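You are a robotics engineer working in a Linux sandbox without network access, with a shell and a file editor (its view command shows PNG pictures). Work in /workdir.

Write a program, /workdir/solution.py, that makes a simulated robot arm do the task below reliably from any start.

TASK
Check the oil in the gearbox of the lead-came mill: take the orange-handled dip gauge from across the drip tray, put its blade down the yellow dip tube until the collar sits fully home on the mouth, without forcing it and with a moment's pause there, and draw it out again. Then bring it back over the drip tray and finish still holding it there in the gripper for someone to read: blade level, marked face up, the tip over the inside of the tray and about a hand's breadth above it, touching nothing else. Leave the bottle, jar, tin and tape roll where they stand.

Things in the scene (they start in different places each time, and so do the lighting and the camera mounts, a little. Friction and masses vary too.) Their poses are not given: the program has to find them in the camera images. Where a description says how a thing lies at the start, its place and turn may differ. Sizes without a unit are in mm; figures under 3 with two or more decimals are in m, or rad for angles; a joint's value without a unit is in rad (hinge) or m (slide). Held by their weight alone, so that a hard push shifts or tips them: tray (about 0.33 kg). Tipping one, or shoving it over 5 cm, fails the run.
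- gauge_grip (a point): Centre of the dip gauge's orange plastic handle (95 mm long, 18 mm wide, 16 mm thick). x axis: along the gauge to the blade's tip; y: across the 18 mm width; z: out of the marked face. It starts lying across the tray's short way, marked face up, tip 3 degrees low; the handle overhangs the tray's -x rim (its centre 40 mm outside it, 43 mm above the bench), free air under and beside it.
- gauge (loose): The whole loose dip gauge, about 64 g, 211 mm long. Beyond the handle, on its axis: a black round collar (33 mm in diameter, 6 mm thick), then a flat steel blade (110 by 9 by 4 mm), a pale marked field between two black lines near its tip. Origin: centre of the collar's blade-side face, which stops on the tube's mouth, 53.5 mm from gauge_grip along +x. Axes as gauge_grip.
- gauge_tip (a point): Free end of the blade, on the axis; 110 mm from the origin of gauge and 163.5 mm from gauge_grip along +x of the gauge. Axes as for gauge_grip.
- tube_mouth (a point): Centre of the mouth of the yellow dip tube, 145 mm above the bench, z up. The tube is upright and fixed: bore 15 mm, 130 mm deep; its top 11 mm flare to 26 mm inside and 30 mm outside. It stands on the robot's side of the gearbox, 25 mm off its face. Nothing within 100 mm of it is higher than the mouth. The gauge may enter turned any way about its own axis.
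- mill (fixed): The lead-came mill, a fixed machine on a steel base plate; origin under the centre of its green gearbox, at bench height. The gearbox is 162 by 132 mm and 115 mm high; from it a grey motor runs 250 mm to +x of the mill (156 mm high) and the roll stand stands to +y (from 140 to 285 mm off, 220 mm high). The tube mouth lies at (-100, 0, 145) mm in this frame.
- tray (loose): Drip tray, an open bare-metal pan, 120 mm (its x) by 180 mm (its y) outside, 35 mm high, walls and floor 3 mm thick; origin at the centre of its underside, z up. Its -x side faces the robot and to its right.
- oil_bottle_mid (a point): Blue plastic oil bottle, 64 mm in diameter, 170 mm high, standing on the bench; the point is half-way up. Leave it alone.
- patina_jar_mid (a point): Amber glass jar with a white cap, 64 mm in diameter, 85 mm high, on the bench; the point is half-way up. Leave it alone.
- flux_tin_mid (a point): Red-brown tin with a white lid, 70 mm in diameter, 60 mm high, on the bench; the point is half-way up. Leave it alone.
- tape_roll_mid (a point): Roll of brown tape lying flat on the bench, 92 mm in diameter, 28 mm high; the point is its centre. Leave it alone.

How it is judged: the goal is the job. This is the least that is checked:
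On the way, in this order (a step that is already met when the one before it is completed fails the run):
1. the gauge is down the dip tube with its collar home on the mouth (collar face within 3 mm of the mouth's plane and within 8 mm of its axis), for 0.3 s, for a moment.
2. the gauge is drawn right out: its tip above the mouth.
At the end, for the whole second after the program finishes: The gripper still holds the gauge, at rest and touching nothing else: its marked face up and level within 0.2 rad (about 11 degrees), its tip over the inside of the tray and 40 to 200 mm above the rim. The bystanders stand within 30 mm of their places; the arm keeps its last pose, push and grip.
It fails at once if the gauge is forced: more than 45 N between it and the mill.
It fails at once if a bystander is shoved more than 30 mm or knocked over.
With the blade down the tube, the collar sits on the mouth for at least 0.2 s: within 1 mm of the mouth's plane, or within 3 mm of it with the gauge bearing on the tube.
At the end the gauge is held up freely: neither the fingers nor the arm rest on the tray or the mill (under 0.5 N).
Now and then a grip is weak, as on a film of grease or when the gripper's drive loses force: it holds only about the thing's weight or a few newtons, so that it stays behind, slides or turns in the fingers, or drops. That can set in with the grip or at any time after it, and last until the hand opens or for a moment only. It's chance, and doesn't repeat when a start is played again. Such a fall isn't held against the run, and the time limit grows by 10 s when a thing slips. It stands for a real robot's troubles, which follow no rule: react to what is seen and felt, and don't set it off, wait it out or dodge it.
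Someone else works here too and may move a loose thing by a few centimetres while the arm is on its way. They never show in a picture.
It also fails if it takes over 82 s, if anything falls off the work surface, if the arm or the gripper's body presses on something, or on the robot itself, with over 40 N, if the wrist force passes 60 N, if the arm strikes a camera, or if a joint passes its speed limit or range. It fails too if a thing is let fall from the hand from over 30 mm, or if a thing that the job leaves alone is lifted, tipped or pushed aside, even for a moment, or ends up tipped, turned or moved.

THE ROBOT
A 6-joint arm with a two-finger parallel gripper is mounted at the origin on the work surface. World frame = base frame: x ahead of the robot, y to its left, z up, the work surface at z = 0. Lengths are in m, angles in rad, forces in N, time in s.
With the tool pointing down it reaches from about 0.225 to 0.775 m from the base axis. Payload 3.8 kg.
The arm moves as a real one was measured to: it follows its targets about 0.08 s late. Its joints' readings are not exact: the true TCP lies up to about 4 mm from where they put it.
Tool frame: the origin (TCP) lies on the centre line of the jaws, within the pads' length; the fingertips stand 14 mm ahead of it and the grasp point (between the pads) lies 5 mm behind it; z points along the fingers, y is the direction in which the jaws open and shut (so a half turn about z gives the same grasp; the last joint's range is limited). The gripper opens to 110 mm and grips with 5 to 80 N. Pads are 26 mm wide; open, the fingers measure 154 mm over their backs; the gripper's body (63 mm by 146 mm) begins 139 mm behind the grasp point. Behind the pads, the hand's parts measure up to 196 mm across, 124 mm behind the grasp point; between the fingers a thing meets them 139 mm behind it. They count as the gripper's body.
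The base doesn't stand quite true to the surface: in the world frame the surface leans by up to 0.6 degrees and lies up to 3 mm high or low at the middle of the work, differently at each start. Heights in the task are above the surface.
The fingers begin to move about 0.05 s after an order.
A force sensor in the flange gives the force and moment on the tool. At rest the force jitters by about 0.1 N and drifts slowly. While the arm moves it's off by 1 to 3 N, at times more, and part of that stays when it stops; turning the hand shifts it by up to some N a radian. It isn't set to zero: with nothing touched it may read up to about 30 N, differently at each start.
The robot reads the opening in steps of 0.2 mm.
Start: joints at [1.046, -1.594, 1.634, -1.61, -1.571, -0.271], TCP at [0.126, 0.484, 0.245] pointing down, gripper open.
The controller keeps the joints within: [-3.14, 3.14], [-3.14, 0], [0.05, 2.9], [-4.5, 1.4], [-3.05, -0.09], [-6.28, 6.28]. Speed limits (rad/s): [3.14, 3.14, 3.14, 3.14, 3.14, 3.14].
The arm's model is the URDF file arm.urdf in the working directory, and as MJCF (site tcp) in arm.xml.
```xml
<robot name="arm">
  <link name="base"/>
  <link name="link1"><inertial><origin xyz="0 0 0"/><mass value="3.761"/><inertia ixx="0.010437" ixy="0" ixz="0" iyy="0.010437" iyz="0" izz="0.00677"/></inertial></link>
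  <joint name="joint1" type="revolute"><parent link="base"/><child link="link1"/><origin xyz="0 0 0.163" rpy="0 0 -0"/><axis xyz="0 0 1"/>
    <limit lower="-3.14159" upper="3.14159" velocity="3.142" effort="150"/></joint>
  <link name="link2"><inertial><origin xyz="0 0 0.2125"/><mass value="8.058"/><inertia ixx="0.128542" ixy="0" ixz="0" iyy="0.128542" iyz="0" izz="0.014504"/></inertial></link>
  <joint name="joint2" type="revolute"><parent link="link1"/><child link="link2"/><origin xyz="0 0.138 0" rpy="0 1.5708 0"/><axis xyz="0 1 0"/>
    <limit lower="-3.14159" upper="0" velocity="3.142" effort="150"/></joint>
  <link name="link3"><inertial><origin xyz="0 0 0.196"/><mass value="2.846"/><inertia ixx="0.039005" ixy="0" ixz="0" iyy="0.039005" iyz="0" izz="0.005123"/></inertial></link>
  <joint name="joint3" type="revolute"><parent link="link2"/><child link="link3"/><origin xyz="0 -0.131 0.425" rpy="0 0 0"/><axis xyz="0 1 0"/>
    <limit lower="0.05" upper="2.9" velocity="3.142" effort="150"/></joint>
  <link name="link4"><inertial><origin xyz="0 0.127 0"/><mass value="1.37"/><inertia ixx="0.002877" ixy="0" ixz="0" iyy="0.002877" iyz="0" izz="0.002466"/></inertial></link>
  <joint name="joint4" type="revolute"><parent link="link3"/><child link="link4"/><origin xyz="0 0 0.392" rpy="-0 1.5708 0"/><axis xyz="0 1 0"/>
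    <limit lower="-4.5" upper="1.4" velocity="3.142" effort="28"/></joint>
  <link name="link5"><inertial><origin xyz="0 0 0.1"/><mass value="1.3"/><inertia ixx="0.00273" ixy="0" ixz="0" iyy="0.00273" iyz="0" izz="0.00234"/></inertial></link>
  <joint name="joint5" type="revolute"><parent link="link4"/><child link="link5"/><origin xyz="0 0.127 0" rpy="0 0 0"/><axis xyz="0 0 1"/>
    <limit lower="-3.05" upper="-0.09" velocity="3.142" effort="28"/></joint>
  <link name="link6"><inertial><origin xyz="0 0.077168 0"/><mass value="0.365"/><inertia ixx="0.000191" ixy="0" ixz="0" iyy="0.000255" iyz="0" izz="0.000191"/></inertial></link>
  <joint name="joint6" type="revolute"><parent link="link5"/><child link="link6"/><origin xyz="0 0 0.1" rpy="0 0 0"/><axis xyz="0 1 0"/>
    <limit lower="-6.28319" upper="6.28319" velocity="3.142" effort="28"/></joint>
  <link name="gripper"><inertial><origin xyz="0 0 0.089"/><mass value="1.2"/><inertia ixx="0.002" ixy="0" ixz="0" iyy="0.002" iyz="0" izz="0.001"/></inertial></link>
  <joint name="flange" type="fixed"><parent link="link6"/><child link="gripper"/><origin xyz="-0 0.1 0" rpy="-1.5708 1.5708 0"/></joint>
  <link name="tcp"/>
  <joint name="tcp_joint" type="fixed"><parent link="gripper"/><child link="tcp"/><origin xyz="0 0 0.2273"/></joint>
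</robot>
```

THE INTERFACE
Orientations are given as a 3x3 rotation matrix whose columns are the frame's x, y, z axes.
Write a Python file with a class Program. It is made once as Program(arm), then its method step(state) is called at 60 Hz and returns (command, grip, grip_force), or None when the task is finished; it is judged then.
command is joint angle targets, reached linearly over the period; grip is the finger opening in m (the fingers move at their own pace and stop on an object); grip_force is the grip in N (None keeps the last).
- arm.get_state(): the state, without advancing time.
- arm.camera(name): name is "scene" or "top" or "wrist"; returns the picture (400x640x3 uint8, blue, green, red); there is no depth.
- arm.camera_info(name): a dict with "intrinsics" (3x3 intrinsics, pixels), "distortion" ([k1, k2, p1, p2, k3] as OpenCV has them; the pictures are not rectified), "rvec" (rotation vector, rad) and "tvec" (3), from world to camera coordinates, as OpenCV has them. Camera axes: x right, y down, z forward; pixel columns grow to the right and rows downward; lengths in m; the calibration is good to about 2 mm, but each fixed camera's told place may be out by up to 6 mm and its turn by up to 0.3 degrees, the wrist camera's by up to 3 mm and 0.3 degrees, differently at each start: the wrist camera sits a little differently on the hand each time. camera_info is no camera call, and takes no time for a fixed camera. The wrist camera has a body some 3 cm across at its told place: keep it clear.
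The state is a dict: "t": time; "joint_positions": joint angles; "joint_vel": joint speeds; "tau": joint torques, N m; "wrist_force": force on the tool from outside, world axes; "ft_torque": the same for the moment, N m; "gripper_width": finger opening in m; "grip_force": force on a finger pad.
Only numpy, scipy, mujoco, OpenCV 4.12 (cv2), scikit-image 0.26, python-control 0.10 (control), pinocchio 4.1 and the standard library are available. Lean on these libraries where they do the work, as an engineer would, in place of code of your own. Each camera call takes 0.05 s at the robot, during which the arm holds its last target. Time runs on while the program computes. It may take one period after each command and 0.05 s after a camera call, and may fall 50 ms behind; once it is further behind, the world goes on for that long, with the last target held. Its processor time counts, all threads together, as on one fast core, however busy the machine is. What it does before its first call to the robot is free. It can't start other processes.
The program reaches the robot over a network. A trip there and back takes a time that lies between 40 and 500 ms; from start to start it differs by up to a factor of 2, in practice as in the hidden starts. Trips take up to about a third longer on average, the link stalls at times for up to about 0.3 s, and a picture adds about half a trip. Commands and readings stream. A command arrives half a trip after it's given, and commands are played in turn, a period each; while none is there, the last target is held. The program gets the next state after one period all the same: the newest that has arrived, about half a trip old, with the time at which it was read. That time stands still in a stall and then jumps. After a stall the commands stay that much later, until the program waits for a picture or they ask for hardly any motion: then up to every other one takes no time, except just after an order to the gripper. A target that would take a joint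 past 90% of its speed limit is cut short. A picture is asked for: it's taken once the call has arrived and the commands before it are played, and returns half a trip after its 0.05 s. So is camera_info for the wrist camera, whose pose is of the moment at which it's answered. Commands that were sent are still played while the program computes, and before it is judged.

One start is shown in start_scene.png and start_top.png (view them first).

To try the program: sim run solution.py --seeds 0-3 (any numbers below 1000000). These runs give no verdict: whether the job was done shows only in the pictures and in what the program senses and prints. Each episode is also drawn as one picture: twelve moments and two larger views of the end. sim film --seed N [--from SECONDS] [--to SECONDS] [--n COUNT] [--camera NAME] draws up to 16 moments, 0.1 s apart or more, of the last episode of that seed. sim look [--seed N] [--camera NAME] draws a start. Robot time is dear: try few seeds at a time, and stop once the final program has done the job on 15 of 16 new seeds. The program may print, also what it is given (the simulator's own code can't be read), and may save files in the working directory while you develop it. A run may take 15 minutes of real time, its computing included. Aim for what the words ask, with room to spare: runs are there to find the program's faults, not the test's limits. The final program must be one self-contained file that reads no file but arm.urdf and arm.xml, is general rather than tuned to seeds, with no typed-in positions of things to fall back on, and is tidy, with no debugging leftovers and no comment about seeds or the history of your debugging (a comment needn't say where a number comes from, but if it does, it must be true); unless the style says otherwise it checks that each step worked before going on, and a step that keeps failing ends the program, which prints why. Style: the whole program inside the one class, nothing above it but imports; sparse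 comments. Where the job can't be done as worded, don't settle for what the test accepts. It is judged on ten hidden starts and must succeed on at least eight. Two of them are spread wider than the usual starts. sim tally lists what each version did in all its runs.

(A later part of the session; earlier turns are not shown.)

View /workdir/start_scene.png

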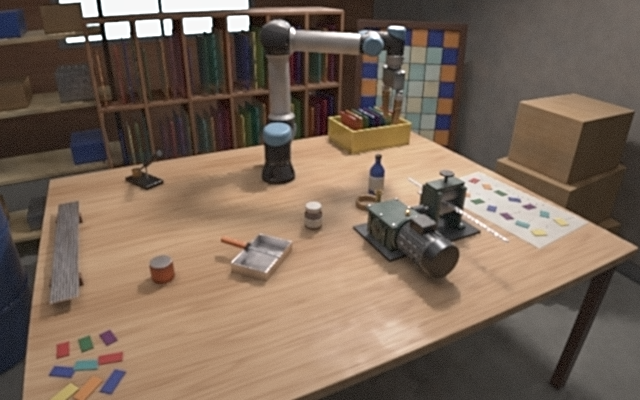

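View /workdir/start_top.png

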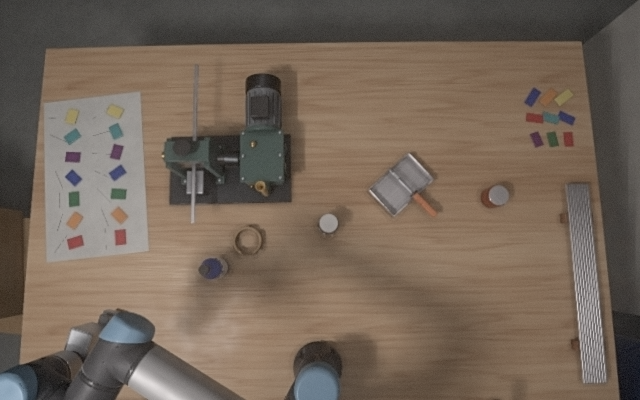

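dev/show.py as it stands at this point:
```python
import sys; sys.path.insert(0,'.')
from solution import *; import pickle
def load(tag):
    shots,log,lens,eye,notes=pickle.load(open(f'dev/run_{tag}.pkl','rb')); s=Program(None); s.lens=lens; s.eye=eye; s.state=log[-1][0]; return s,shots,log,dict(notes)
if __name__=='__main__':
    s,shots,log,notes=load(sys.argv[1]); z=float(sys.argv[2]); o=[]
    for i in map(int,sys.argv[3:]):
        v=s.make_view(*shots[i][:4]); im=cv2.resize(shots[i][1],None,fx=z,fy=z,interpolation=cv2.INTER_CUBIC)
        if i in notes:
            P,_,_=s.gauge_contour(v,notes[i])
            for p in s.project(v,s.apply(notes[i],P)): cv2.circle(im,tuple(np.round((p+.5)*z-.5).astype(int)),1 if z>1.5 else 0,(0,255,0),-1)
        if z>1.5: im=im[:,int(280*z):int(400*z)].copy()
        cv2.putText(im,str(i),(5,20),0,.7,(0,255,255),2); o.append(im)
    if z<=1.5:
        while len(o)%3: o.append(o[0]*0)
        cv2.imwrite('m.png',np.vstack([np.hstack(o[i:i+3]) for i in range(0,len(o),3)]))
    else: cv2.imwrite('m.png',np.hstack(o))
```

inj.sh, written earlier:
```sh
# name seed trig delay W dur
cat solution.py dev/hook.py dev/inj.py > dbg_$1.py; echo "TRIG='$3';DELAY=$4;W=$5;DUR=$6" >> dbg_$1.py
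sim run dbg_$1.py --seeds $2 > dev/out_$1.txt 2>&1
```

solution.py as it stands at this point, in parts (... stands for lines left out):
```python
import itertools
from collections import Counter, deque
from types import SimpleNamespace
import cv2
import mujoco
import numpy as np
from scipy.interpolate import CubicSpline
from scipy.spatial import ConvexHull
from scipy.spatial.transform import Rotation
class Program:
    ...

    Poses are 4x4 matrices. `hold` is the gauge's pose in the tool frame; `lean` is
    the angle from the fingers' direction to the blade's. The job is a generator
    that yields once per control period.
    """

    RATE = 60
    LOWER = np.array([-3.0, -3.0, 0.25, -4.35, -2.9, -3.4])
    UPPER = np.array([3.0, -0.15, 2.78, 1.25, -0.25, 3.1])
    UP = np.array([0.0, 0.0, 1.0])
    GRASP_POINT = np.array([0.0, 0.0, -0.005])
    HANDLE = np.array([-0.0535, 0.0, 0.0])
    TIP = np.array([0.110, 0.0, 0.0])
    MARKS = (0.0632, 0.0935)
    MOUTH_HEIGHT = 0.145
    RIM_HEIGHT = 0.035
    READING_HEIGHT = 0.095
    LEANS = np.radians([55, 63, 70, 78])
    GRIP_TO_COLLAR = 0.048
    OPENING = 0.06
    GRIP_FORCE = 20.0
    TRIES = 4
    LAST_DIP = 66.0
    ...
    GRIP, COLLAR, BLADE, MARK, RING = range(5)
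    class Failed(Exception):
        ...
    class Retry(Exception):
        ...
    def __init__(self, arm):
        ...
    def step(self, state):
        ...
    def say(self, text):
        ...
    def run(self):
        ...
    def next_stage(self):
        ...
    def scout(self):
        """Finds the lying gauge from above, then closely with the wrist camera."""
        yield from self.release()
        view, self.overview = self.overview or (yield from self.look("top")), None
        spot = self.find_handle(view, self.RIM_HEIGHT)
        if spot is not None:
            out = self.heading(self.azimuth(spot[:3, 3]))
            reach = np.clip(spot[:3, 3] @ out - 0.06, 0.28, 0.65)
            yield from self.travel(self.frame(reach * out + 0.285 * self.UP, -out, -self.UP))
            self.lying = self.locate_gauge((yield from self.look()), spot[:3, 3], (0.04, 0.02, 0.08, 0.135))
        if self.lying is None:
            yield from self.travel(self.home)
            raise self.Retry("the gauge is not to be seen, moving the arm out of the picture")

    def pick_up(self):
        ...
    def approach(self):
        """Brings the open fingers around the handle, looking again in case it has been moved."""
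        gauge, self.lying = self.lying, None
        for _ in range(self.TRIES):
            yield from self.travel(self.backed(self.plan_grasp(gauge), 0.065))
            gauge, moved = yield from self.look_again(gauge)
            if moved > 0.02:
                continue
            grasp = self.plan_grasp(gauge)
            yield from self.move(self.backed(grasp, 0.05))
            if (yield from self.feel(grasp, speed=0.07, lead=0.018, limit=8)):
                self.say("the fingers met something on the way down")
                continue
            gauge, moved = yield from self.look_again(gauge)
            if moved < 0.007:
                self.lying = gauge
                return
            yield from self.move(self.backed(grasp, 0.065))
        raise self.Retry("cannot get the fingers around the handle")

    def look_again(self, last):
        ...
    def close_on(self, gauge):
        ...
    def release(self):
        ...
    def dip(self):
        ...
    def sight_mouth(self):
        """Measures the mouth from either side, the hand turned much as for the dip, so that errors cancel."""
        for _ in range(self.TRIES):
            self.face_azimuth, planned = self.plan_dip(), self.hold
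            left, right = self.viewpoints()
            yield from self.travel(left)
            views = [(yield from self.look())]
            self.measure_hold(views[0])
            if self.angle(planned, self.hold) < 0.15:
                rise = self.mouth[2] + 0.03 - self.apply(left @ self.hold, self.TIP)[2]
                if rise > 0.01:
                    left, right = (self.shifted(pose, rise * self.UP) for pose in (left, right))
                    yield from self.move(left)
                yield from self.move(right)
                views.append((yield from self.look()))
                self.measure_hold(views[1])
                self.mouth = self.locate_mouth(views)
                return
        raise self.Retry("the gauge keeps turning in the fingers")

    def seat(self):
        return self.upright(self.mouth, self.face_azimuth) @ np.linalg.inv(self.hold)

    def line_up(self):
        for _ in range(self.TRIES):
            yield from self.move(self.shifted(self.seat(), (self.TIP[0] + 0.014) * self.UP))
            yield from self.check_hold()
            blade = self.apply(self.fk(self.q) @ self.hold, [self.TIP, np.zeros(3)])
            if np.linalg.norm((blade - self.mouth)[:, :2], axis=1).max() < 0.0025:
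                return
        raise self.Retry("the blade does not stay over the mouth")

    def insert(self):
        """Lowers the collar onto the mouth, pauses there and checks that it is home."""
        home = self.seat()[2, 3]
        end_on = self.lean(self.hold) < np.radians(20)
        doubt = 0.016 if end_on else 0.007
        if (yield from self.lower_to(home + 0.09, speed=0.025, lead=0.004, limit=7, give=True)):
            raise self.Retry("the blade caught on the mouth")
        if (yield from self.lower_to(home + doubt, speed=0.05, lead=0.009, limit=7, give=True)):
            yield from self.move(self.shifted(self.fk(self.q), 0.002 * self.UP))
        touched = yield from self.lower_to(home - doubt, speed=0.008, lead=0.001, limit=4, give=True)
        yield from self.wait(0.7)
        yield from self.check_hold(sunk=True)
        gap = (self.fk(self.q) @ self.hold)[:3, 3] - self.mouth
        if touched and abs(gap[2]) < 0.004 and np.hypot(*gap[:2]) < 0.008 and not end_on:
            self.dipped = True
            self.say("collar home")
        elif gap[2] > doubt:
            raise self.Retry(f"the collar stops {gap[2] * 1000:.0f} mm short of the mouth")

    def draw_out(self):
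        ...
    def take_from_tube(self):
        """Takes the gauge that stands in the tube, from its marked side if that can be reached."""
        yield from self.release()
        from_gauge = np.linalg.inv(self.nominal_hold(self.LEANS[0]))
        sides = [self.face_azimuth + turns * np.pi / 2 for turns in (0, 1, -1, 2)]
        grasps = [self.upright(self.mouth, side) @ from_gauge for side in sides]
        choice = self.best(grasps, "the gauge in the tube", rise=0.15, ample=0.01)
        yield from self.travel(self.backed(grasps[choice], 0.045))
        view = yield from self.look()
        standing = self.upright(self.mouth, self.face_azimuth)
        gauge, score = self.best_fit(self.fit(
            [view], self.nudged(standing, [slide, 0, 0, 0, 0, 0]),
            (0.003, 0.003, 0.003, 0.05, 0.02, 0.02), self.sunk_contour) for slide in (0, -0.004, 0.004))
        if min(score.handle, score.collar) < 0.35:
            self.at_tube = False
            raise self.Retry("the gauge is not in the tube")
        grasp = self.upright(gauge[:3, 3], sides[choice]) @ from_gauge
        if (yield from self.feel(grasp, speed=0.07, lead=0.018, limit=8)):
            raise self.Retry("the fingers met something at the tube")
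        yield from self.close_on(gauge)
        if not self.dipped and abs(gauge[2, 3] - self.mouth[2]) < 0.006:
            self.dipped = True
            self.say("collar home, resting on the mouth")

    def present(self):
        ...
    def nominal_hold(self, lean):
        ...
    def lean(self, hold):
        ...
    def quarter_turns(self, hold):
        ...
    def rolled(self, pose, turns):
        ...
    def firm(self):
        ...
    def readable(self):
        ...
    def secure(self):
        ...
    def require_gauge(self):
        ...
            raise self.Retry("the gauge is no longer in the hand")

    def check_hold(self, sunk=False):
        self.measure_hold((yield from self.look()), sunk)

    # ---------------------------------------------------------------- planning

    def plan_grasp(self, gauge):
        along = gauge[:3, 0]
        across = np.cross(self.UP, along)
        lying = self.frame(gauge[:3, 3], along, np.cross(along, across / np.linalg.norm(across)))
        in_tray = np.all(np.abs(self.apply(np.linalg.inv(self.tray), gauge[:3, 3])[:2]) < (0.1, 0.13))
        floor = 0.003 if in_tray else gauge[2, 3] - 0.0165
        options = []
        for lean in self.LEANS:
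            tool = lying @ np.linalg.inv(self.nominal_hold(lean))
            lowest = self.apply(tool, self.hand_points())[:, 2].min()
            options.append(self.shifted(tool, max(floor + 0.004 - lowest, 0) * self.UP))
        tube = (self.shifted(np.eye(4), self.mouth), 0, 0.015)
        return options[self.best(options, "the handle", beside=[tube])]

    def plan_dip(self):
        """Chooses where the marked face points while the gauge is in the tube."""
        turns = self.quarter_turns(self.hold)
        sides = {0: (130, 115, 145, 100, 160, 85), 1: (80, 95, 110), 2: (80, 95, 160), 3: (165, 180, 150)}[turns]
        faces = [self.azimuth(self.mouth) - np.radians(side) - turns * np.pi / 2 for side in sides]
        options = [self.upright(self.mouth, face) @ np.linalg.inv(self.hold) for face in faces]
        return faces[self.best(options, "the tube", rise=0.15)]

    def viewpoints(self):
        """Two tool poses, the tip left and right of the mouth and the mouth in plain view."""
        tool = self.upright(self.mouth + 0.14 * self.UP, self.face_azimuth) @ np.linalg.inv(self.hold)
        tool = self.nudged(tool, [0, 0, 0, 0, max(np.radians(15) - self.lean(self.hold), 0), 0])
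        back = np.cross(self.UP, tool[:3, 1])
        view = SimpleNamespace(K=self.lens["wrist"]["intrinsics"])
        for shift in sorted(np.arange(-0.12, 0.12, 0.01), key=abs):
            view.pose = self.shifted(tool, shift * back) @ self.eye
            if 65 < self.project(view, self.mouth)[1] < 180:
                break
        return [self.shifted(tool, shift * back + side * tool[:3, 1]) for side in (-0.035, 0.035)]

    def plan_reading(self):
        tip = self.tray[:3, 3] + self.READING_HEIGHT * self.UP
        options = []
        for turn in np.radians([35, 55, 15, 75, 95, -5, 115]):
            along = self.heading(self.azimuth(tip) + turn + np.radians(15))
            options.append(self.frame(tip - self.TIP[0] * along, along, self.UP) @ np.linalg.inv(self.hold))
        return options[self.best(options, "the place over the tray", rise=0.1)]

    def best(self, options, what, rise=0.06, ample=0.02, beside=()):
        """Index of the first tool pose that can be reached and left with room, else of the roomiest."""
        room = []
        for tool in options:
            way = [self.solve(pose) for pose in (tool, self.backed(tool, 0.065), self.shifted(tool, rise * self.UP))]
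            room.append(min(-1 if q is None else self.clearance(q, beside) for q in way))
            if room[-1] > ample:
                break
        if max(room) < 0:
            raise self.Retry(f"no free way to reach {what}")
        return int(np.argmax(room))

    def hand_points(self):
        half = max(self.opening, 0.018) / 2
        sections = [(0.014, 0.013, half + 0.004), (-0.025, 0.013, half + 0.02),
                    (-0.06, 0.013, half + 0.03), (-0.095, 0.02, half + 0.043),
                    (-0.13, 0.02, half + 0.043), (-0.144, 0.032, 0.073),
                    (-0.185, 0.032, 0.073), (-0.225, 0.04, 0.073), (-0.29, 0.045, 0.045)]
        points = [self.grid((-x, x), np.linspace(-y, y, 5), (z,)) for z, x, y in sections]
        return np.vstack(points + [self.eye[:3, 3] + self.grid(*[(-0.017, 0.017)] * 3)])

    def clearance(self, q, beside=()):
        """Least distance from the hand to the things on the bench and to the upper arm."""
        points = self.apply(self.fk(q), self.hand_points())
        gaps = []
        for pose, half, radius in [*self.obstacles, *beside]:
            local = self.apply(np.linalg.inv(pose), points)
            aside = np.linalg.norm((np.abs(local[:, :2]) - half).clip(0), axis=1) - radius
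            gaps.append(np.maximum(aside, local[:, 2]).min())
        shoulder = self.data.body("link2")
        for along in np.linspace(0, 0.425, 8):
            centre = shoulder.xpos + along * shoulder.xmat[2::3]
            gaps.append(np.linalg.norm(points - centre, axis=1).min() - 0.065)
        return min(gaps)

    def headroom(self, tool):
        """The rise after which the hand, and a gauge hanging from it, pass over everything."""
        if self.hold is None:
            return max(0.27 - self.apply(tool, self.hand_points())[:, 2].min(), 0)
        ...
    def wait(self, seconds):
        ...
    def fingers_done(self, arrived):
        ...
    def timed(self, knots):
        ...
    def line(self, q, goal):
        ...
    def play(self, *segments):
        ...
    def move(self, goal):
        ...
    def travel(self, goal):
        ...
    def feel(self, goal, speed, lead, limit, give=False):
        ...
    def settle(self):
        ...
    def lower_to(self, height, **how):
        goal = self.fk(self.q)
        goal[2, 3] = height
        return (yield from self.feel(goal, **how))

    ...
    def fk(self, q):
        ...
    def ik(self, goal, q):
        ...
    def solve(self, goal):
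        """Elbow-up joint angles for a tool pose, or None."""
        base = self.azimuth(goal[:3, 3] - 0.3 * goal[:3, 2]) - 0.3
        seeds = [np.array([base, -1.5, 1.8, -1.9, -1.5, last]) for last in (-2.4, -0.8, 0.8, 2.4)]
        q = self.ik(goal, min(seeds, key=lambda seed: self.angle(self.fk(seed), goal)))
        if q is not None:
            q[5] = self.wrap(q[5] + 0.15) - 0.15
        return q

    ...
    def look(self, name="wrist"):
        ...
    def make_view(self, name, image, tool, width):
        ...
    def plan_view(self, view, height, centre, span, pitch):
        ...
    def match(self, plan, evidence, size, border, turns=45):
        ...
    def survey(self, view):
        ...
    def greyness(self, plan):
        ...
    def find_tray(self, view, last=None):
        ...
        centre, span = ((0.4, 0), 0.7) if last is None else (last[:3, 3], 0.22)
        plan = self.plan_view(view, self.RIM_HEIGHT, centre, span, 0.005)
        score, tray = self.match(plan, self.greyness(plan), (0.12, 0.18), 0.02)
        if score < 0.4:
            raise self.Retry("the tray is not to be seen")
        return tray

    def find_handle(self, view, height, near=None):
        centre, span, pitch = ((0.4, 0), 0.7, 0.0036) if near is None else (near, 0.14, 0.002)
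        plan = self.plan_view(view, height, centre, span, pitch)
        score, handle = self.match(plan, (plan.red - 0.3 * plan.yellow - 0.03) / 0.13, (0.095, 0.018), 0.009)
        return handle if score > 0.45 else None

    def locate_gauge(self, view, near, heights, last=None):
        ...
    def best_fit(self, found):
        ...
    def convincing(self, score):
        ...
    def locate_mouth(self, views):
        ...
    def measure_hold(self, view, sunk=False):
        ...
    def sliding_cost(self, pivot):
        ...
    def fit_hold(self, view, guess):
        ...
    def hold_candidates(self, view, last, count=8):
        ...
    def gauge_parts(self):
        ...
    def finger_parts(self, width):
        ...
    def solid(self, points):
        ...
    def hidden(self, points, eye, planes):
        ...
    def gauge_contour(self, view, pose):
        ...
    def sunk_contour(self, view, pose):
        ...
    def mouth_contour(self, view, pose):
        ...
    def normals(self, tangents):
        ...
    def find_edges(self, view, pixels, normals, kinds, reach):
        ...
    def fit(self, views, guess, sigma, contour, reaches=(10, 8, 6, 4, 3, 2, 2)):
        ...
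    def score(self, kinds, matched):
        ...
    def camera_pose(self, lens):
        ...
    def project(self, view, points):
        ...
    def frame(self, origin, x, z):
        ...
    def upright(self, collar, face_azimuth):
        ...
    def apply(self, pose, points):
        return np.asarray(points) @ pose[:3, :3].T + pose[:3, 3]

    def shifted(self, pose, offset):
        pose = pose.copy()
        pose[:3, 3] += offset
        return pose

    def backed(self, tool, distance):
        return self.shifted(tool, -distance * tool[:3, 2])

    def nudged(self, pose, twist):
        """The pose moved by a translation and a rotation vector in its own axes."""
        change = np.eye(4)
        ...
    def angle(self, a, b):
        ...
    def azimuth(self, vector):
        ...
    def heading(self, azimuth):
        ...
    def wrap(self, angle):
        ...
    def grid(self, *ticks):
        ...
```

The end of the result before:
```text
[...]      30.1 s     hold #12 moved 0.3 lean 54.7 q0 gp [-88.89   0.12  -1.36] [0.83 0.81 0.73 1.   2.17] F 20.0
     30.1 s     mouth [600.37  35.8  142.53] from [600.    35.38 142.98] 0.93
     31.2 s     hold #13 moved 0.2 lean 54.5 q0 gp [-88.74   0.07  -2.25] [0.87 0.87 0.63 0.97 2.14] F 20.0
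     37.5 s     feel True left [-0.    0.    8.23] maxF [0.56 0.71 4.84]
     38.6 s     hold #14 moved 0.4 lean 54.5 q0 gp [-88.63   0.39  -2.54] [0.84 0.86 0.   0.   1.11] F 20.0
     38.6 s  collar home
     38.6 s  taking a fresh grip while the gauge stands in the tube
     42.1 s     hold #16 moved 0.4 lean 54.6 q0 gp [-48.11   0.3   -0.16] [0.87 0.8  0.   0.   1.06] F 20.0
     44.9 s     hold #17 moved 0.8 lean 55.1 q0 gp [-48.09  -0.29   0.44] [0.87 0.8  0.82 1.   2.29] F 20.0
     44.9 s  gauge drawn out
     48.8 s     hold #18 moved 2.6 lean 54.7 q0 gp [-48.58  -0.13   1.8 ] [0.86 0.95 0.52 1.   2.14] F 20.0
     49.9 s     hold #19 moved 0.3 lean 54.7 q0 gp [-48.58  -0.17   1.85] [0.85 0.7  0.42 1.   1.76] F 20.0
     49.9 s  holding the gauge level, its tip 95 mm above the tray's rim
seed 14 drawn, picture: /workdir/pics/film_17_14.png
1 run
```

```bash
cd /workdir; python dev/show.py 3972 1 7 8 9 10 11 12 13 15 17
```

View /workdir/m.png

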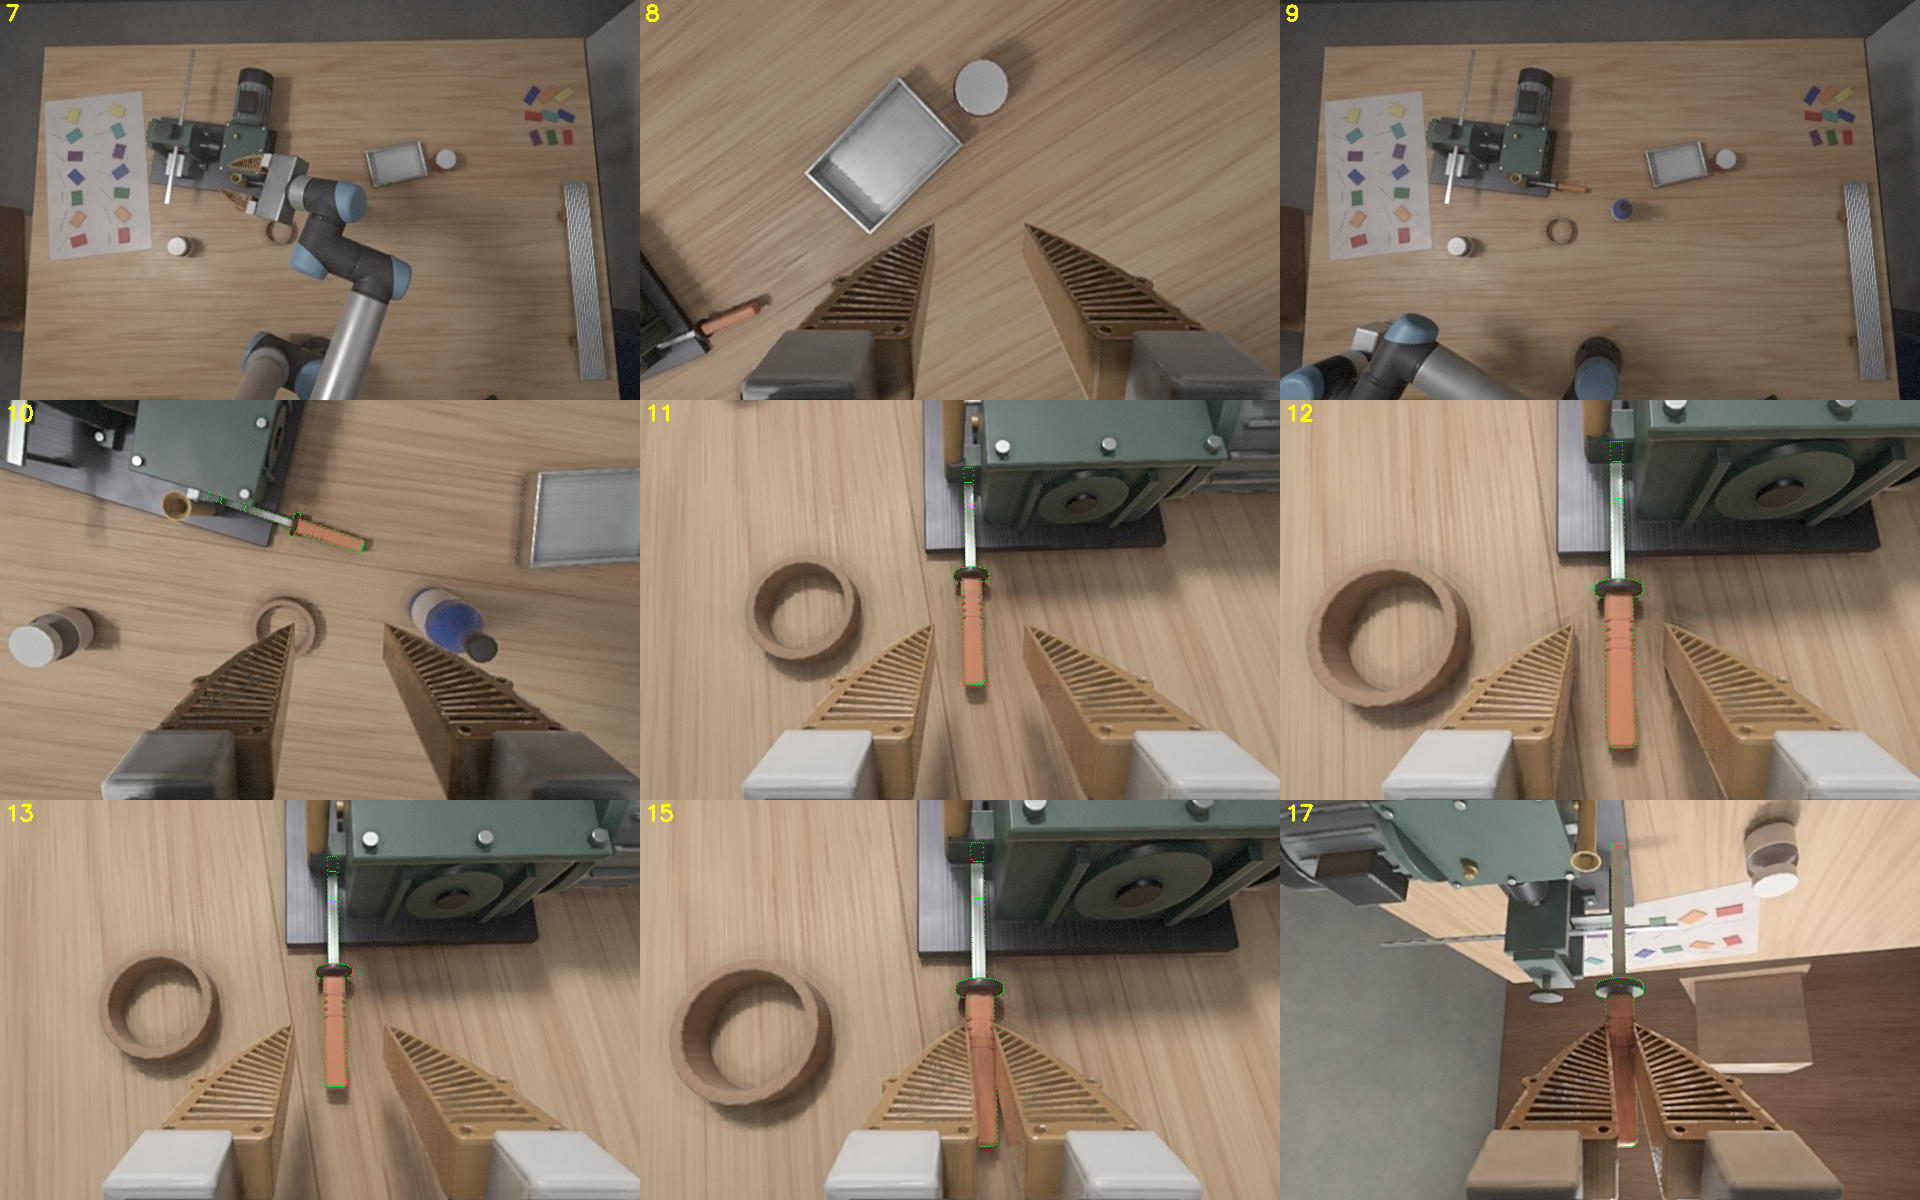

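```bash
cd /workdir; python - <<'E'
s=open('solution.py').read()
def rep(a,b):
    global s
    assert s.count(a)==1,(a,s.count(a)); s=s.replace(a,b)
def between(a,b,new):
    global s
    i=s.index(a); j=s.index(b,i); s=s[:i]+new+s[j:]
between("    def plan_grasp(","    def hand_points(",'''    def plan_grasp(self, gauge):
        """The least steep grasp of the lying gauge that has room, the fingertips off the floor."""
        along = gauge[:3, 0]
        across = np.cross(self.UP, along)
        lying = self.frame(gauge[:3, 3], along, np.cross(along, across / np.linalg.norm(across)))
        at_tray = np.all(np.abs(self.apply(np.linalg.inv(self.tray), gauge[:3, 3])[:2]) < (0.1, 0.13))
        floor = 0.003 if at_tray else gauge[2, 3] - 0.0165
        options = []
        for lean in self.LEANS:
            tool = lying @ np.linalg.inv(self.nominal_hold(lean))
            lowest = self.apply(tool, self.hand_points())[:, 2].min()
            tool = self.shifted(tool, max(floor + 0.004 - lowest, 0) * self.UP)
            options.append((tool, self.way_in(tool)))
        return self.best(options, "the handle", beside=[(self.shifted(np.eye(4), self.mouth), 0, 0.015)])

    def plan_dip(self):
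        """Where the marked face is to point in the tube, so that it can also be gripped afresh there."""
        def options():
            sides = sorted(np.arange(55, 251, 15), key=lambda side: abs(side - 128))
            for regrip, side in itertools.product((0, 1, -1), np.radians(sides)):
                face = self.azimuth(self.mouth) - side - self.quarter_turns(self.hold) * np.pi / 2
                seat = self.seat(face)
                yield face, [*self.way_in(self.tube_grasp(self.mouth, face + regrip * np.pi / 2)),
                             seat, self.shifted(seat, 0.19 * self.UP), *self.viewpoints(face)]
        return self.best(options(), "the tube")

    def seat(self, face):
        """The tool pose at which the collar is home."""
        return self.upright(self.mouth, face) @ np.linalg.inv(self.hold)

    def tube_grasp(self, collar, side):
        return self.upright(collar, side) @ np.linalg.inv(self.nominal_hold(self.LEANS[0]))

    def viewpoints(self, face):
        """Two tool poses, the tip left and right of the mouth and the mouth in plain view."""
        tool = self.shifted(self.seat(face), (self.TIP[0] + 0.03) * self.UP)
        tool = self.nudged(tool, [0, 0, 0, 0, max(np.radians(15) - self.lean(self.hold), 0), 0])
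        back = np.cross(self.UP, tool[:3, 1])
        view = SimpleNamespace(K=self.lens["wrist"]["intrinsics"])
        for shift in sorted(np.arange(-0.12, 0.12, 0.01), key=abs):
            view.pose = self.shifted(tool, shift * back) @ self.eye
            if 65 < self.project(view, self.mouth)[1] < 180:
                break
        return [self.shifted(tool, shift * back + side * tool[:3, 1]) for side in (-0.035, 0.035)]

    def plan_reading(self):
        tip = self.tray[:3, 3] + self.READING_HEIGHT * self.UP
        options = []
        for turn in np.radians([50, 70, 30, 90, 10, 110, -10, 130]):
            along = self.heading(self.azimuth(tip) + turn)
            tool = self.frame(tip - self.TIP[0] * along, along, self.UP) @ np.linalg.inv(self.hold)
            options.append((tool, [tool, self.shifted(tool, (self.headroom(tool) + 0.02) * self.UP)]))
        return self.best(options, "the place over the tray")

    def way_in(self, grasp):
        ready = self.backed(grasp, 0.065)
        return [grasp, ready] + [self.shifted(pose, (0.37 - pose[2, 3]) * self.UP) for pose in (grasp, ready)]

    def best(self, options, what, ample=0.02, beside=()):
        """Of (choice, tool poses) pairs, the first choice whose poses all have room, else the roomiest."""
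        most, roomiest = 0, None
        for choice, poses in options:
            room = np.inf
            for q in map(self.solve, poses):
                room = 0 if q is None or not 0.5 < q[2] < 2.72 else min(room, self.clearance(q, beside))
                if room <= most:
                    break
            if room > ample:
                return choice
            if room > most:
                most, roomiest = room, choice
        if roomiest is None:
            raise self.Retry(f"no free way to reach {what}")
        return roomiest

''')
rep('''    def seat(self):
        return self.upright(self.mouth, self.face_azimuth) @ np.linalg.inv(self.hold)

''','')
s=s.replace("self.seat()","self.seat(self.face_azimuth)").replace("self.viewpoints()","self.viewpoints(self.face_azimuth)")
between("        from_gauge = np.linalg.inv(","        view = yield from self.look()",'''        sides = [self.face_azimuth + turns * np.pi / 2 for turns in (0, 1, -1, 2)]
        side = self.best(((a, self.way_in(self.tube_grasp(self.mouth, a))) for a in sides),
                         "the gauge in the tube", ample=0.01)
        yield from self.travel(self.backed(self.tube_grasp(self.mouth, side), 0.045))
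''')
rep("""        grasp = self.upright(gauge[:3, 3], sides[choice]) @ from_gauge
        if (yield from self.feel(grasp,""","""        if (yield from self.feel(self.tube_grasp(gauge[:3, 3], side),""")
rep("""            q[5] = self.wrap(q[5] + 0.15) - 0.15
""","""            rolls = [a for a in q[5] + 2 * np.pi * np.arange(-2, 3) if self.LOWER[5] < a < self.UPPER[5]]
            q[5] = min(rolls, key=lambda a: abs(a - self.q[5]))
""")
rep("-2.9, -3.4]","-2.9, -3.6]"); rep("-0.25, 3.1]","-0.25, 4.0]")
between("    def wrap(","    def grid(","")
rep("if moved < 0.007:","if moved < 0.009:")
rep("""        spot = self.find_handle(view, self.RIM_HEIGHT)
""","""        # While the arm may be hiding the handle, only a clear likeness is worth following.
        parked = np.allclose(view.tool, self.home, atol=0.01)
        spot = self.find_handle(view, self.RIM_HEIGHT, least=0.4 if parked else 0.6)
""")
rep("height, near=None):","height, near=None, least=0.45):"); rep("if score > 0.45 else","if score > least else")
open('solution.py','w').write(s)
E
cat > dev/t6.py <<'E'
import sys,time; sys.path.insert(0,'dev')
from show import *
from collections import Counter
np.set_printoptions(precision=2,suppress=True)
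s,shots,log,notes=load(3972)
m=s.match
def match(*a):
    r=m(*a); print('score',round(r[0],2),r[1][:2,3]); return r
s.match=match
for i in (0,7,9): s.find_handle(s.make_view(*shots[i][:4]),.035)
s.match=m
rng=np.random.default_rng(0); q0=np.array([1.046,-1.594,1.634,-1.61,-1.571,-0.271]); C=Counter(); tt=[]
for n in range(150):
    s.q=q0.copy(); s.hold=None; s.opening=.06
    s.mouth=np.array([rng.uniform(.4,.68),rng.uniform(-.03,.32),.145]); my=rng.uniform(-.5,.5)
    gb=s.frame(s.mouth+.1*s.heading(my)-[0,0,.03],s.heading(my),s.UP)
    s.obstacles=[(s.nudged(gb,[x,y,top-.115,0,0,0]),h,.005) for x,y,top,h in ((0,0,.115,(.081,.066)),(.165,0,.156,(.085,.055)),(0,.2125,.22,(.08,.0725)))]+[(s.shifted(np.eye(4),.25*s.UP),0,.09)]
    h=np.array([rng.uniform(.33,.62),rng.uniform(-.47,-.17),.043]); y=rng.uniform(0,1.05); x=s.heading(y)
    G=s.frame(h+.0535*x,x,s.UP); s.tray=s.frame(h+.1*x-[0,0,.008],x,s.UP)
    lean=np.radians(rng.choice([55,55,55,25,-10,-35])); turns=rng.choice([0,0,0,1,2,3]); st='scout'; vmax=0; N=0
    def go(g):
        global vmax,N
        p=s.q
        for _ in g: vmax=max(vmax,np.abs(s.q-p).max()*60); p=s.q; N+=1
    try:
        out=s.heading(s.azimuth(h)); go(s.travel(s.frame(np.clip(h@out-.06,.28,.65)*out+.285*s.UP,-out,-s.UP)))
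        st='grasp'; T=s.plan_grasp(G); go(s.travel(s.backed(T,.065))); go(s.move(T)); s.hold=np.linalg.inv(T)@G; C['lean%d'%round(np.degrees(s.lean(s.hold)))]+=1
        if lean<.9: s.hold=s.nominal_hold(lean)
        s.hold=s.rolled(s.hold,turns)
        for k in range(4):
            s.opening=0; st='dip%d'%k; t=time.process_time(); f=s.plan_dip(); tt.append(time.process_time()-t); l,r=s.viewpoints(f); go(s.travel(l)); go(s.move(r)); go(s.move(s.shifted(s.seat(f),.124*s.UP))); go(s.move(s.seat(f)))
            if not s.readable():
                st='regrip'; s.hold=None; s.opening=.06
                side=s.best(((a,s.way_in(s.tube_grasp(s.mouth,a))) for a in [f+t*np.pi/2 for t in (0,1,-1,2)]),'t',ample=.01)
                T=s.tube_grasp(s.mouth,side); go(s.travel(s.backed(T,.045))); go(s.move(T)); s.hold=np.linalg.inv(T)@s.upright(s.mouth,f)
            go(s.move(s.shifted(s.fk(s.q),.175*s.UP)))
            if s.readable(): break
        C['dips%d'%(k+1)]+=1
        st='read'; s.opening=0; T=s.plan_reading(); go(s.travel(s.shifted(T,.1*s.UP))); go(s.travel(T)); C['ok']+=1
        if vmax>2.5 or N>2300: print('fast/long',vmax,N/60,turns)
    except s.Retry as e: print(st,e,s.mouth,round(my,2),h,round(y,2),np.degrees(lean),turns)
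print(C,np.max(tt),np.median(tt))
E
OMP_NUM_THREADS=1 python dev/t6.py
```

```text
score 0.69 [ 0.53 -0.24]
score 0.45 [ 0.62 -0.39]
score 0.71 [0.56 0.08]
grasp no free way to reach the handle [0.6  0.16 0.14] 0.44 [ 0.57 -0.47  0.04] 0.9 25.0 0
grasp no free way to reach the handle [0.52 0.23 0.14] 0.21 [ 0.6  -0.44  0.04] 0.77 -35.0 3
dip0 no free way to reach the tube [0.65 0.26 0.14] -0.02 [ 0.4  -0.23  0.04] 0.97 -35.0 0
dip0 no free way to reach the tube [0.68 0.24 0.14] -0.01 [ 0.45 -0.21  0.04] 0.09 -10.0 2
Counter({'lean55': 146, 'ok': 146, 'dips1': 137, 'dips2': 9, 'lean70': 1, 'lean63': 1}) 0.5899179449999998 0.019712376000001086
```

```bash
cd /workdir; python - <<'E'
s=open('solution.py').read()
def rep(a,b):
    global s
    assert s.count(a)==1,(a,s.count(a)); s=s.replace(a,b)
rep("not 0.5 < q[2] < 2.72","not 0.35 < q[2] < 2.72")
rep("""        return [grasp, ready] + [self.shifted(pose, (0.37 - pose[2, 3]) * self.UP) for pose in (grasp, ready)]""","""        return [grasp, ready, self.at_height(grasp, 0.36), self.at_height(ready, 0.3)]""")
rep("""        goal = self.fk(self.q)
        goal[2, 3] = height
        return (yield from self.feel(goal, **how))""","""        return (yield from self.feel(self.at_height(self.fk(self.q), height), **how))""")
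rep("""    def backed(""","""    def at_height(self, pose, height):
        return self.shifted(pose, (height - pose[2, 3]) * self.UP)

    def backed(""")
rep("self.shifted(tool, (self.headroom(tool) + 0.02) * self.UP)","self.at_height(tool, 0.36)")
open('solution.py','w').write(s)
E
OMP_NUM_THREADS=1 python dev/t6.py | tail -n +4
sh inj.sh a 15 'picked up' 0.9 0.05 50; sh inj.sh b 16 'drawn out' 4.0 0.0179 30; sh inj.sh c 17 'drawn out' 2.0 0.05 50;  grep -hv 'feel False' dev/out_[abc].txt
```

```text
grasp no free way to reach the handle [0.6  0.16 0.14] 0.44 [ 0.57 -0.47  0.04] 0.9 25.0 0
regrip a straight move leaves the arm's range [0.64 0.19 0.14] -0.0 [ 0.38 -0.27  0.04] 0.33 55.0 2
dip0 no free way to reach the tube [0.68 0.24 0.14] -0.01 [ 0.45 -0.21  0.04] 0.09 -10.0 2
read a straight move leaves the arm's range [0.54 0.22 0.14] -0.18 [ 0.59 -0.39  0.04] 0.01 55.0 2
read a straight move leaves the arm's range [0.53 0.08 0.14] 0.23 [ 0.58 -0.37  0.04] 0.16 55.0 3
read a straight move leaves the arm's range [0.58 0.14 0.14] -0.31 [ 0.59 -0.21  0.04] 0.58 55.0 2
Counter({'lean55': 149, 'ok': 144, 'dips1': 143, 'dips2': 4}) 0.369781755 0.016995233000000276
seed 15: ran (51.88 s, 1.25 s of it while the program computed)
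  peaks (forces smoothed over 0.04 s; joint_speed as a share of its limit): {'wrist_N': 33.57, 'joint_speed': 0.65}
  printed:
    tag 3803
      3.3 s     gauge #1 [ 419.53 -351.35   37.72] pitch -2.4 [0.64 0.84 0.4  0.98 1.66]
      6.0 s     gauge #2 [ 419.38 -350.16   38.46] pitch -2.5 [0.86 0.96 0.4  0.99 2.01]
      8.1 s     gauge #3 [ 419.63 -350.52   39.01] pitch -2.7 [0.75 0.95 0.38 0.99 1.87]
      9.0 s     hold #4 moved 0.6 lean 54.7 q0 gp [-47.69  -0.95  -1.31] [0.75 0.95 0.36 0.98 1.84] F 20.0
      9.8 s     hold #5 moved 1.4 lean 54.1 q0 gp [-47.63  -0.36  -1.48] [0.88 0.94 0.4  0.96 1.98] F 20.0
      9.8 s  gauge picked up
     14.0 s  dip: the gauge is no longer in the hand
     17.3 s     gauge #8 [ 516.39 -439.79   32.91] pitch -11.4 [0.82 0.82 0.51 0.96 1.91]
     20.0 s     gauge #9 [ 516.04 -439.55   35.44] pitch -12.3 [0.81 0.72 0.64 0.99 1.97]
     21.6 s     feel True left [0.01 0.04 8.58] maxF [ 2.26  0.86 12.96]
     21.6 s  the fingers met something on the way down
     22.5 s     gauge #10 [ 517.08 -439.17   35.53] pitch -12.2 [0.82 0.67 0.62 1.   1.91]
     24.1 s     feel True left [0.01 0.03 7.66] maxF [ 2.52  1.15 15.56]
     24.1 s  the fingers met something on the way down
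     25.0 s     gauge #11 [ 518.24 -438.82   35.4 ] pitch -12.3 [0.79 0.67 0.62 0.99 1.87]
     26.6 s     feel True left [0.01 0.04 8.63] maxF [ 1.89  0.81 12.92]
     26.6 s  the fingers met something on the way down
     27.5 s     gauge #12 [ 519.39 -438.31   35.49] pitch -12.3 [0.78 0.67 0.64 1.   1.89]
     29.1 s     feel True left [0.01 0.04 8.12] maxF [ 4.57  2.03 13.99]
     29.1 s  the fingers met something on the way down
     29.1 s  pick_up: cannot get the fingers around the handle
     32.4 s  scout: the gauge is not to be seen, moving the arm out of the picture
     35.5 s     gauge #15 [ 520.82 -437.57   30.14] pitch -10.9 [0.84 0.85 0.48 0.96 1.93]
     38.1 s     gauge #16 [ 520.2  -437.61   35.05] pitch -12.3 [0.83 0.82 0.57 0.96 1.98]
     39.7 s     feel True left [0.02 0.04 8.68] maxF [ 3.64  1.12 13.16]
     39.7 s  the fingers met something on the way down
     40.6 s     gauge #17 [ 521.65 -437.07   35.11] pitch -12.4 [0.83 0.61 0.63 0.95 1.83]
     42.3 s     feel True left [0.02 0.05 8.68] maxF [ 3.04  1.51 13.15]
     42.3 s  the fingers met something on the way down
     43.2 s     gauge #18 [ 523.12 -436.41   34.48] pitch -11.9 [0.78 0.62 0.6  0.99 1.8 ]
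     44.8 s     feel True left [-0.01 -0.02  9.74] maxF [ 5.09  0.91 11.62]
     44.8 s  the fingers met something on the way down
     45.7 s     gauge #19 [ 524.78 -435.47   34.58] pitch -12.0 [0.82 0.68 0.6  1.   1.9 ]
     47.2 s     feel True left [0.   0.   9.77] maxF [ 3.26  0.75 10.83]
     47.2 s  the fingers met something on the way down
     47.2 s  pick_up: cannot get the fingers around the handle
     50.4 s  scout: the gauge is not to be seen, moving the arm out of the picture
     50.4 s  giving up: 'scout' has not worked in 5 tries
seed 15 drawn, picture: /workdir/pics/film_18_15.png
1 run
seed 16: ran (64.58 s, 2.67 s of it while the program computed)
  peaks (forces smoothed over 0.04 s; joint_speed as a share of its limit): {'wrist_N': 8.12, 'joint_speed': 0.65}
  printed:
    tag 9273
      3.2 s     gauge #1 [ 428.65 -236.49   45.2 ] pitch -2.7 [0.67 0.6  0.59 0.97 1.64]
      6.3 s     gauge #2 [ 432.11 -236.07   45.65] pitch -2.7 [0.82 0.89 0.49 0.97 1.97]
      8.6 s     gauge #3 [ 431.45 -236.55   47.61] pitch -3.0 [0.86 0.85 0.48 1.   1.99]
      9.5 s     hold #4 moved 1.9 lean 54.6 q0 gp [-47.18   1.56  -2.18] [0.82 0.87 0.46 1.   1.94] F 20.0
     10.3 s     hold #5 moved 1.4 lean 54.1 q0 gp [-47.14  -0.18  -2.03] [0.83 0.9  0.44 0.97 1.94] F 20.0
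     10.3 s  gauge picked up
     14.3 s     hold #6 moved 2.2 lean 54.4 q0 gp [-46.7   -0.38  -3.32] [0.85 0.85 0.86 0.95 2.31] F 20.0
     15.3 s     hold #7 moved 0.1 lean 54.4 q0 gp [-46.7   -0.32  -3.41] [0.83 0.85 0.77 0.93 2.18] F 20.0
     15.3 s     mouth [508.25  50.72 145.87] from [503.38  45.5  145.  ] 0.92
     16.4 s     hold #8 moved 0.2 lean 54.3 q0 gp [-46.69  -0.2   -3.4 ] [0.84 0.88 0.85 0.94 2.31] F 20.0
     23.0 s     feel True left [-0.    0.    8.22] maxF [0.62 0.96 5.31]
     24.2 s     hold #9 moved 1.0 lean 54.3 q0 gp [-46.69   0.11  -4.3 ] [0.69 0.68 0.   0.   0.76] F 20.0
     24.2 s  collar home
     28.0 s     hold #10 moved 0.8 lean 54.5 q0 gp [-46.73  -0.28  -3.2 ] [0.84 0.93 0.9  0.93 2.39] F 20.0
     28.0 s  gauge drawn out
     31.8 s     hold #11 moved 2.4 lean 54.1 q0 gp [-47.13  -0.16  -2.06] [0.91 0.92 0.48 0.99 2.1 ] F 20.0
     32.9 s     hold #12 moved 114.1 lean 13.5 q0 gp [-49.85  -0.12   2.49] [0.53 0.92 0.45 0.68 1.38] F 1.1
     32.9 s  present: the grip gave way
     37.9 s     hold #13 moved 2.3 lean 13.6 q0 gp [-48.19  -0.02   1.18] [0.81 0.74 0.95 0.65 1.95] F 20.0
     39.3 s     hold #14 moved 1.5 lean 13.3 q0 gp [-48.75  -0.01   1.61] [0.69 0.67 0.54 0.56 1.26] F 20.0
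     39.3 s     mouth [508.36  49.73 145.1 ] from [508.25  50.72 145.87] 0.94
     40.5 s     hold #15 moved 0.7 lean 13.4 q0 gp [-48.23   0.31   1.39] [0.76 0.79 0.85 0.46 1.66] F 20.0
     49.3 s     feel True left [-0.   0.  17.8] maxF [0.54 0.67 4.94]
     50.5 s     hold #16 moved 0.2 lean 13.4 q0 gp [-48.07   0.44   1.29] [0.81 0.78 0.   0.   0.99] F 20.0
     50.5 s  taking a fresh grip while the gauge stands in the tube
     55.5 s     hold #18 moved 0.3 lean 55.2 q0 gp [-48.03  -0.12  -0.09] [0.78 0.7  0.   0.   0.88] F 20.0
     58.2 s     hold #19 moved 0.4 lean 55.3 q0 gp [-48.11  -0.14   0.07] [0.86 0.91 0.91 0.96 2.44] F 20.0
     58.2 s  gauge drawn out
     62.0 s     hold #20 moved 2.4 lean 54.9 q0 gp [-48.48  -0.     1.12] [0.92 0.94 0.51 0.98 2.15] F 20.0
     63.1 s     hold #21 moved 0.3 lean 54.8 q0 gp [-48.47  -0.04   0.99] [0.92 0.88 0.43 0.99 2.01] F 20.0
     63.1 s  holding the gauge level, its tip 95 mm above the tray's rim
seed 16 drawn, picture: /workdir/pics/film_19_16.png
1 run
seed 17: ran (82.88 s, 4.43 s of it while the program computed)
  peaks (forces smoothed over 0.04 s; joint_speed as a share of its limit): {'wrist_N': 9.0, 'joint_speed': 0.66}
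  printed:
    tag 21373
      3.5 s     gauge #1 [ 409.78 -335.71   40.89] pitch -1.4 [0.77 0.69 0.44 0.97 1.67]
      6.4 s     gauge #2 [ 412.88 -331.31   43.45] pitch -2.4 [0.8  0.92 0.63 0.84 1.99]
      8.9 s     gauge #3 [ 412.39 -331.82   44.58] pitch -2.5 [0.8  0.91 0.54 1.   2.05]
     10.0 s     hold #4 moved 1.8 lean 54.9 q0 gp [-47.32   1.42  -1.28] [0.8  0.91 0.52 0.99 2.03] F 20.0
     10.9 s     hold #5 moved 1.3 lean 54.4 q0 gp [-47.3   -0.12  -1.23] [0.92 0.92 0.58 0.96 2.19] F 20.0
     10.9 s  gauge picked up
     15.0 s     hold #6 moved 2.4 lean 54.8 q0 gp [-46.72   0.09  -2.46] [0.79 0.86 0.88 0.97 2.3 ] F 20.0
     16.1 s     hold #7 moved 0.2 lean 54.7 q0 gp [-46.79   0.17  -2.53] [0.87 0.79 0.67 1.   2.13] F 20.0
     16.1 s     mouth [488.68 190.35 144.02] from [485.41 190.94 145.  ] 0.92
     17.2 s     hold #8 moved 0.3 lean 54.9 q0 gp [-46.72   0.15  -2.37] [0.83 0.84 0.75 0.95 2.17] F 20.0
     24.9 s     feel True left [-0.    0.    7.99] maxF [0.36 0.62 5.21]
     26.2 s     hold #9 moved 1.2 lean 54.8 q0 gp [-46.74  -0.11  -3.55] [0.83 0.67 0.   0.   0.9 ] F 20.0
     26.2 s  collar home
     30.1 s     hold #10 moved 1.2 lean 54.8 q0 gp [-46.7    0.09  -2.54] [0.83 0.81 0.83 0.96 2.21] F 20.0
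     30.1 s  gauge drawn out
     34.0 s  present: the gauge is no longer in the hand
     37.7 s     gauge #13 [ 361.68 -411.54   -6.28] pitch 3.5 [0.71 0.74 0.6  0.   0.86]
     41.4 s     gauge #14 [ 369.06 -403.63    6.05] pitch 5.8 [0.6  0.82 0.56 0.   0.78]
     44.1 s     gauge #15 [ 363.14 -408.73   15.79] pitch 10.5 [0.85 0.83 0.64 0.   1.12]
     45.7 s     gauge #16 [ 366.65 -405.08   11.03] pitch 6.5 [0.71 0.9  0.51 0.   0.91]
     48.4 s     gauge #17 [ 363.03 -408.76   16.21] pitch 10.0 [0.85 0.83 0.62 0.   1.1 ]
     49.5 s     hold #18 moved 1.6 lean 58.8 q2 gp [-41.81  -0.39 -11.43] [0.67 0.85 0.61 0.   1.23] F 20.0
     50.9 s     hold #19 moved 1.3 lean 58.3 q2 gp [-41.81   0.52 -11.06] [0.84 0.83 0.6  0.   1.37] F 20.0
     50.9 s  gauge picked up
     55.3 s     hold #20 moved 2.5 lean 58.3 q2 gp [-40.94   0.09  -8.84] [0.78 0.86 0.82 0.   1.56] F 20.0
     56.8 s     hold #21 moved 0.2 lean 58.5 q2 gp [-40.98   0.01  -9.24] [0.79 0.83 0.85 0.   1.57] F 20.0
     56.8 s     mouth [489.73 189.18 144.98] from [488.68 190.35 144.02] 0.94
     58.3 s     hold #22 moved 0.1 lean 58.4 q2 gp [-41.    -0.05  -9.05] [0.82 0.81 0.81 0.   1.53] F 20.0
     66.6 s     feel True left [-0.    0.    7.49] maxF [0.6  0.52 4.98]
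     67.8 s     hold #23 moved 0.4 lean 58.4 q2 gp [-40.82  -0.03  -8.7 ] [0.71 0.81 0.   0.   0.92] F 20.0
     67.8 s  collar home
     67.8 s  taking a fresh grip while the gauge stands in the tube
     73.8 s     hold #25 moved 1.6 lean 55.3 q0 gp [-47.33  -0.1   -1.16] [0.75 0.89 0.   0.   1.04] F 20.0
     76.8 s     hold #26 moved 1.2 lean 55.7 q0 gp [-48.15   0.07   0.45] [0.88 0.94 0.74 0.98 2.35] F 20.0
     76.8 s  gauge drawn out
     80.0 s     hold #27 moved 1.1 lean 55.0 q0 gp [-47.63  -0.21  -0.55] [0.88 0.94 0.65 1.   2.26] F 20.0
     81.4 s     hold #28 moved 0.2 lean 55.0 q0 gp [-47.63  -0.19  -0.57] [0.91 0.83 0.65 0.99 2.18] F 20.0
     81.4 s  holding the gauge level, its tip 95 mm above the tray's rim
seed 17 drawn, picture: /workdir/pics/film_20_17.png
1 run
```

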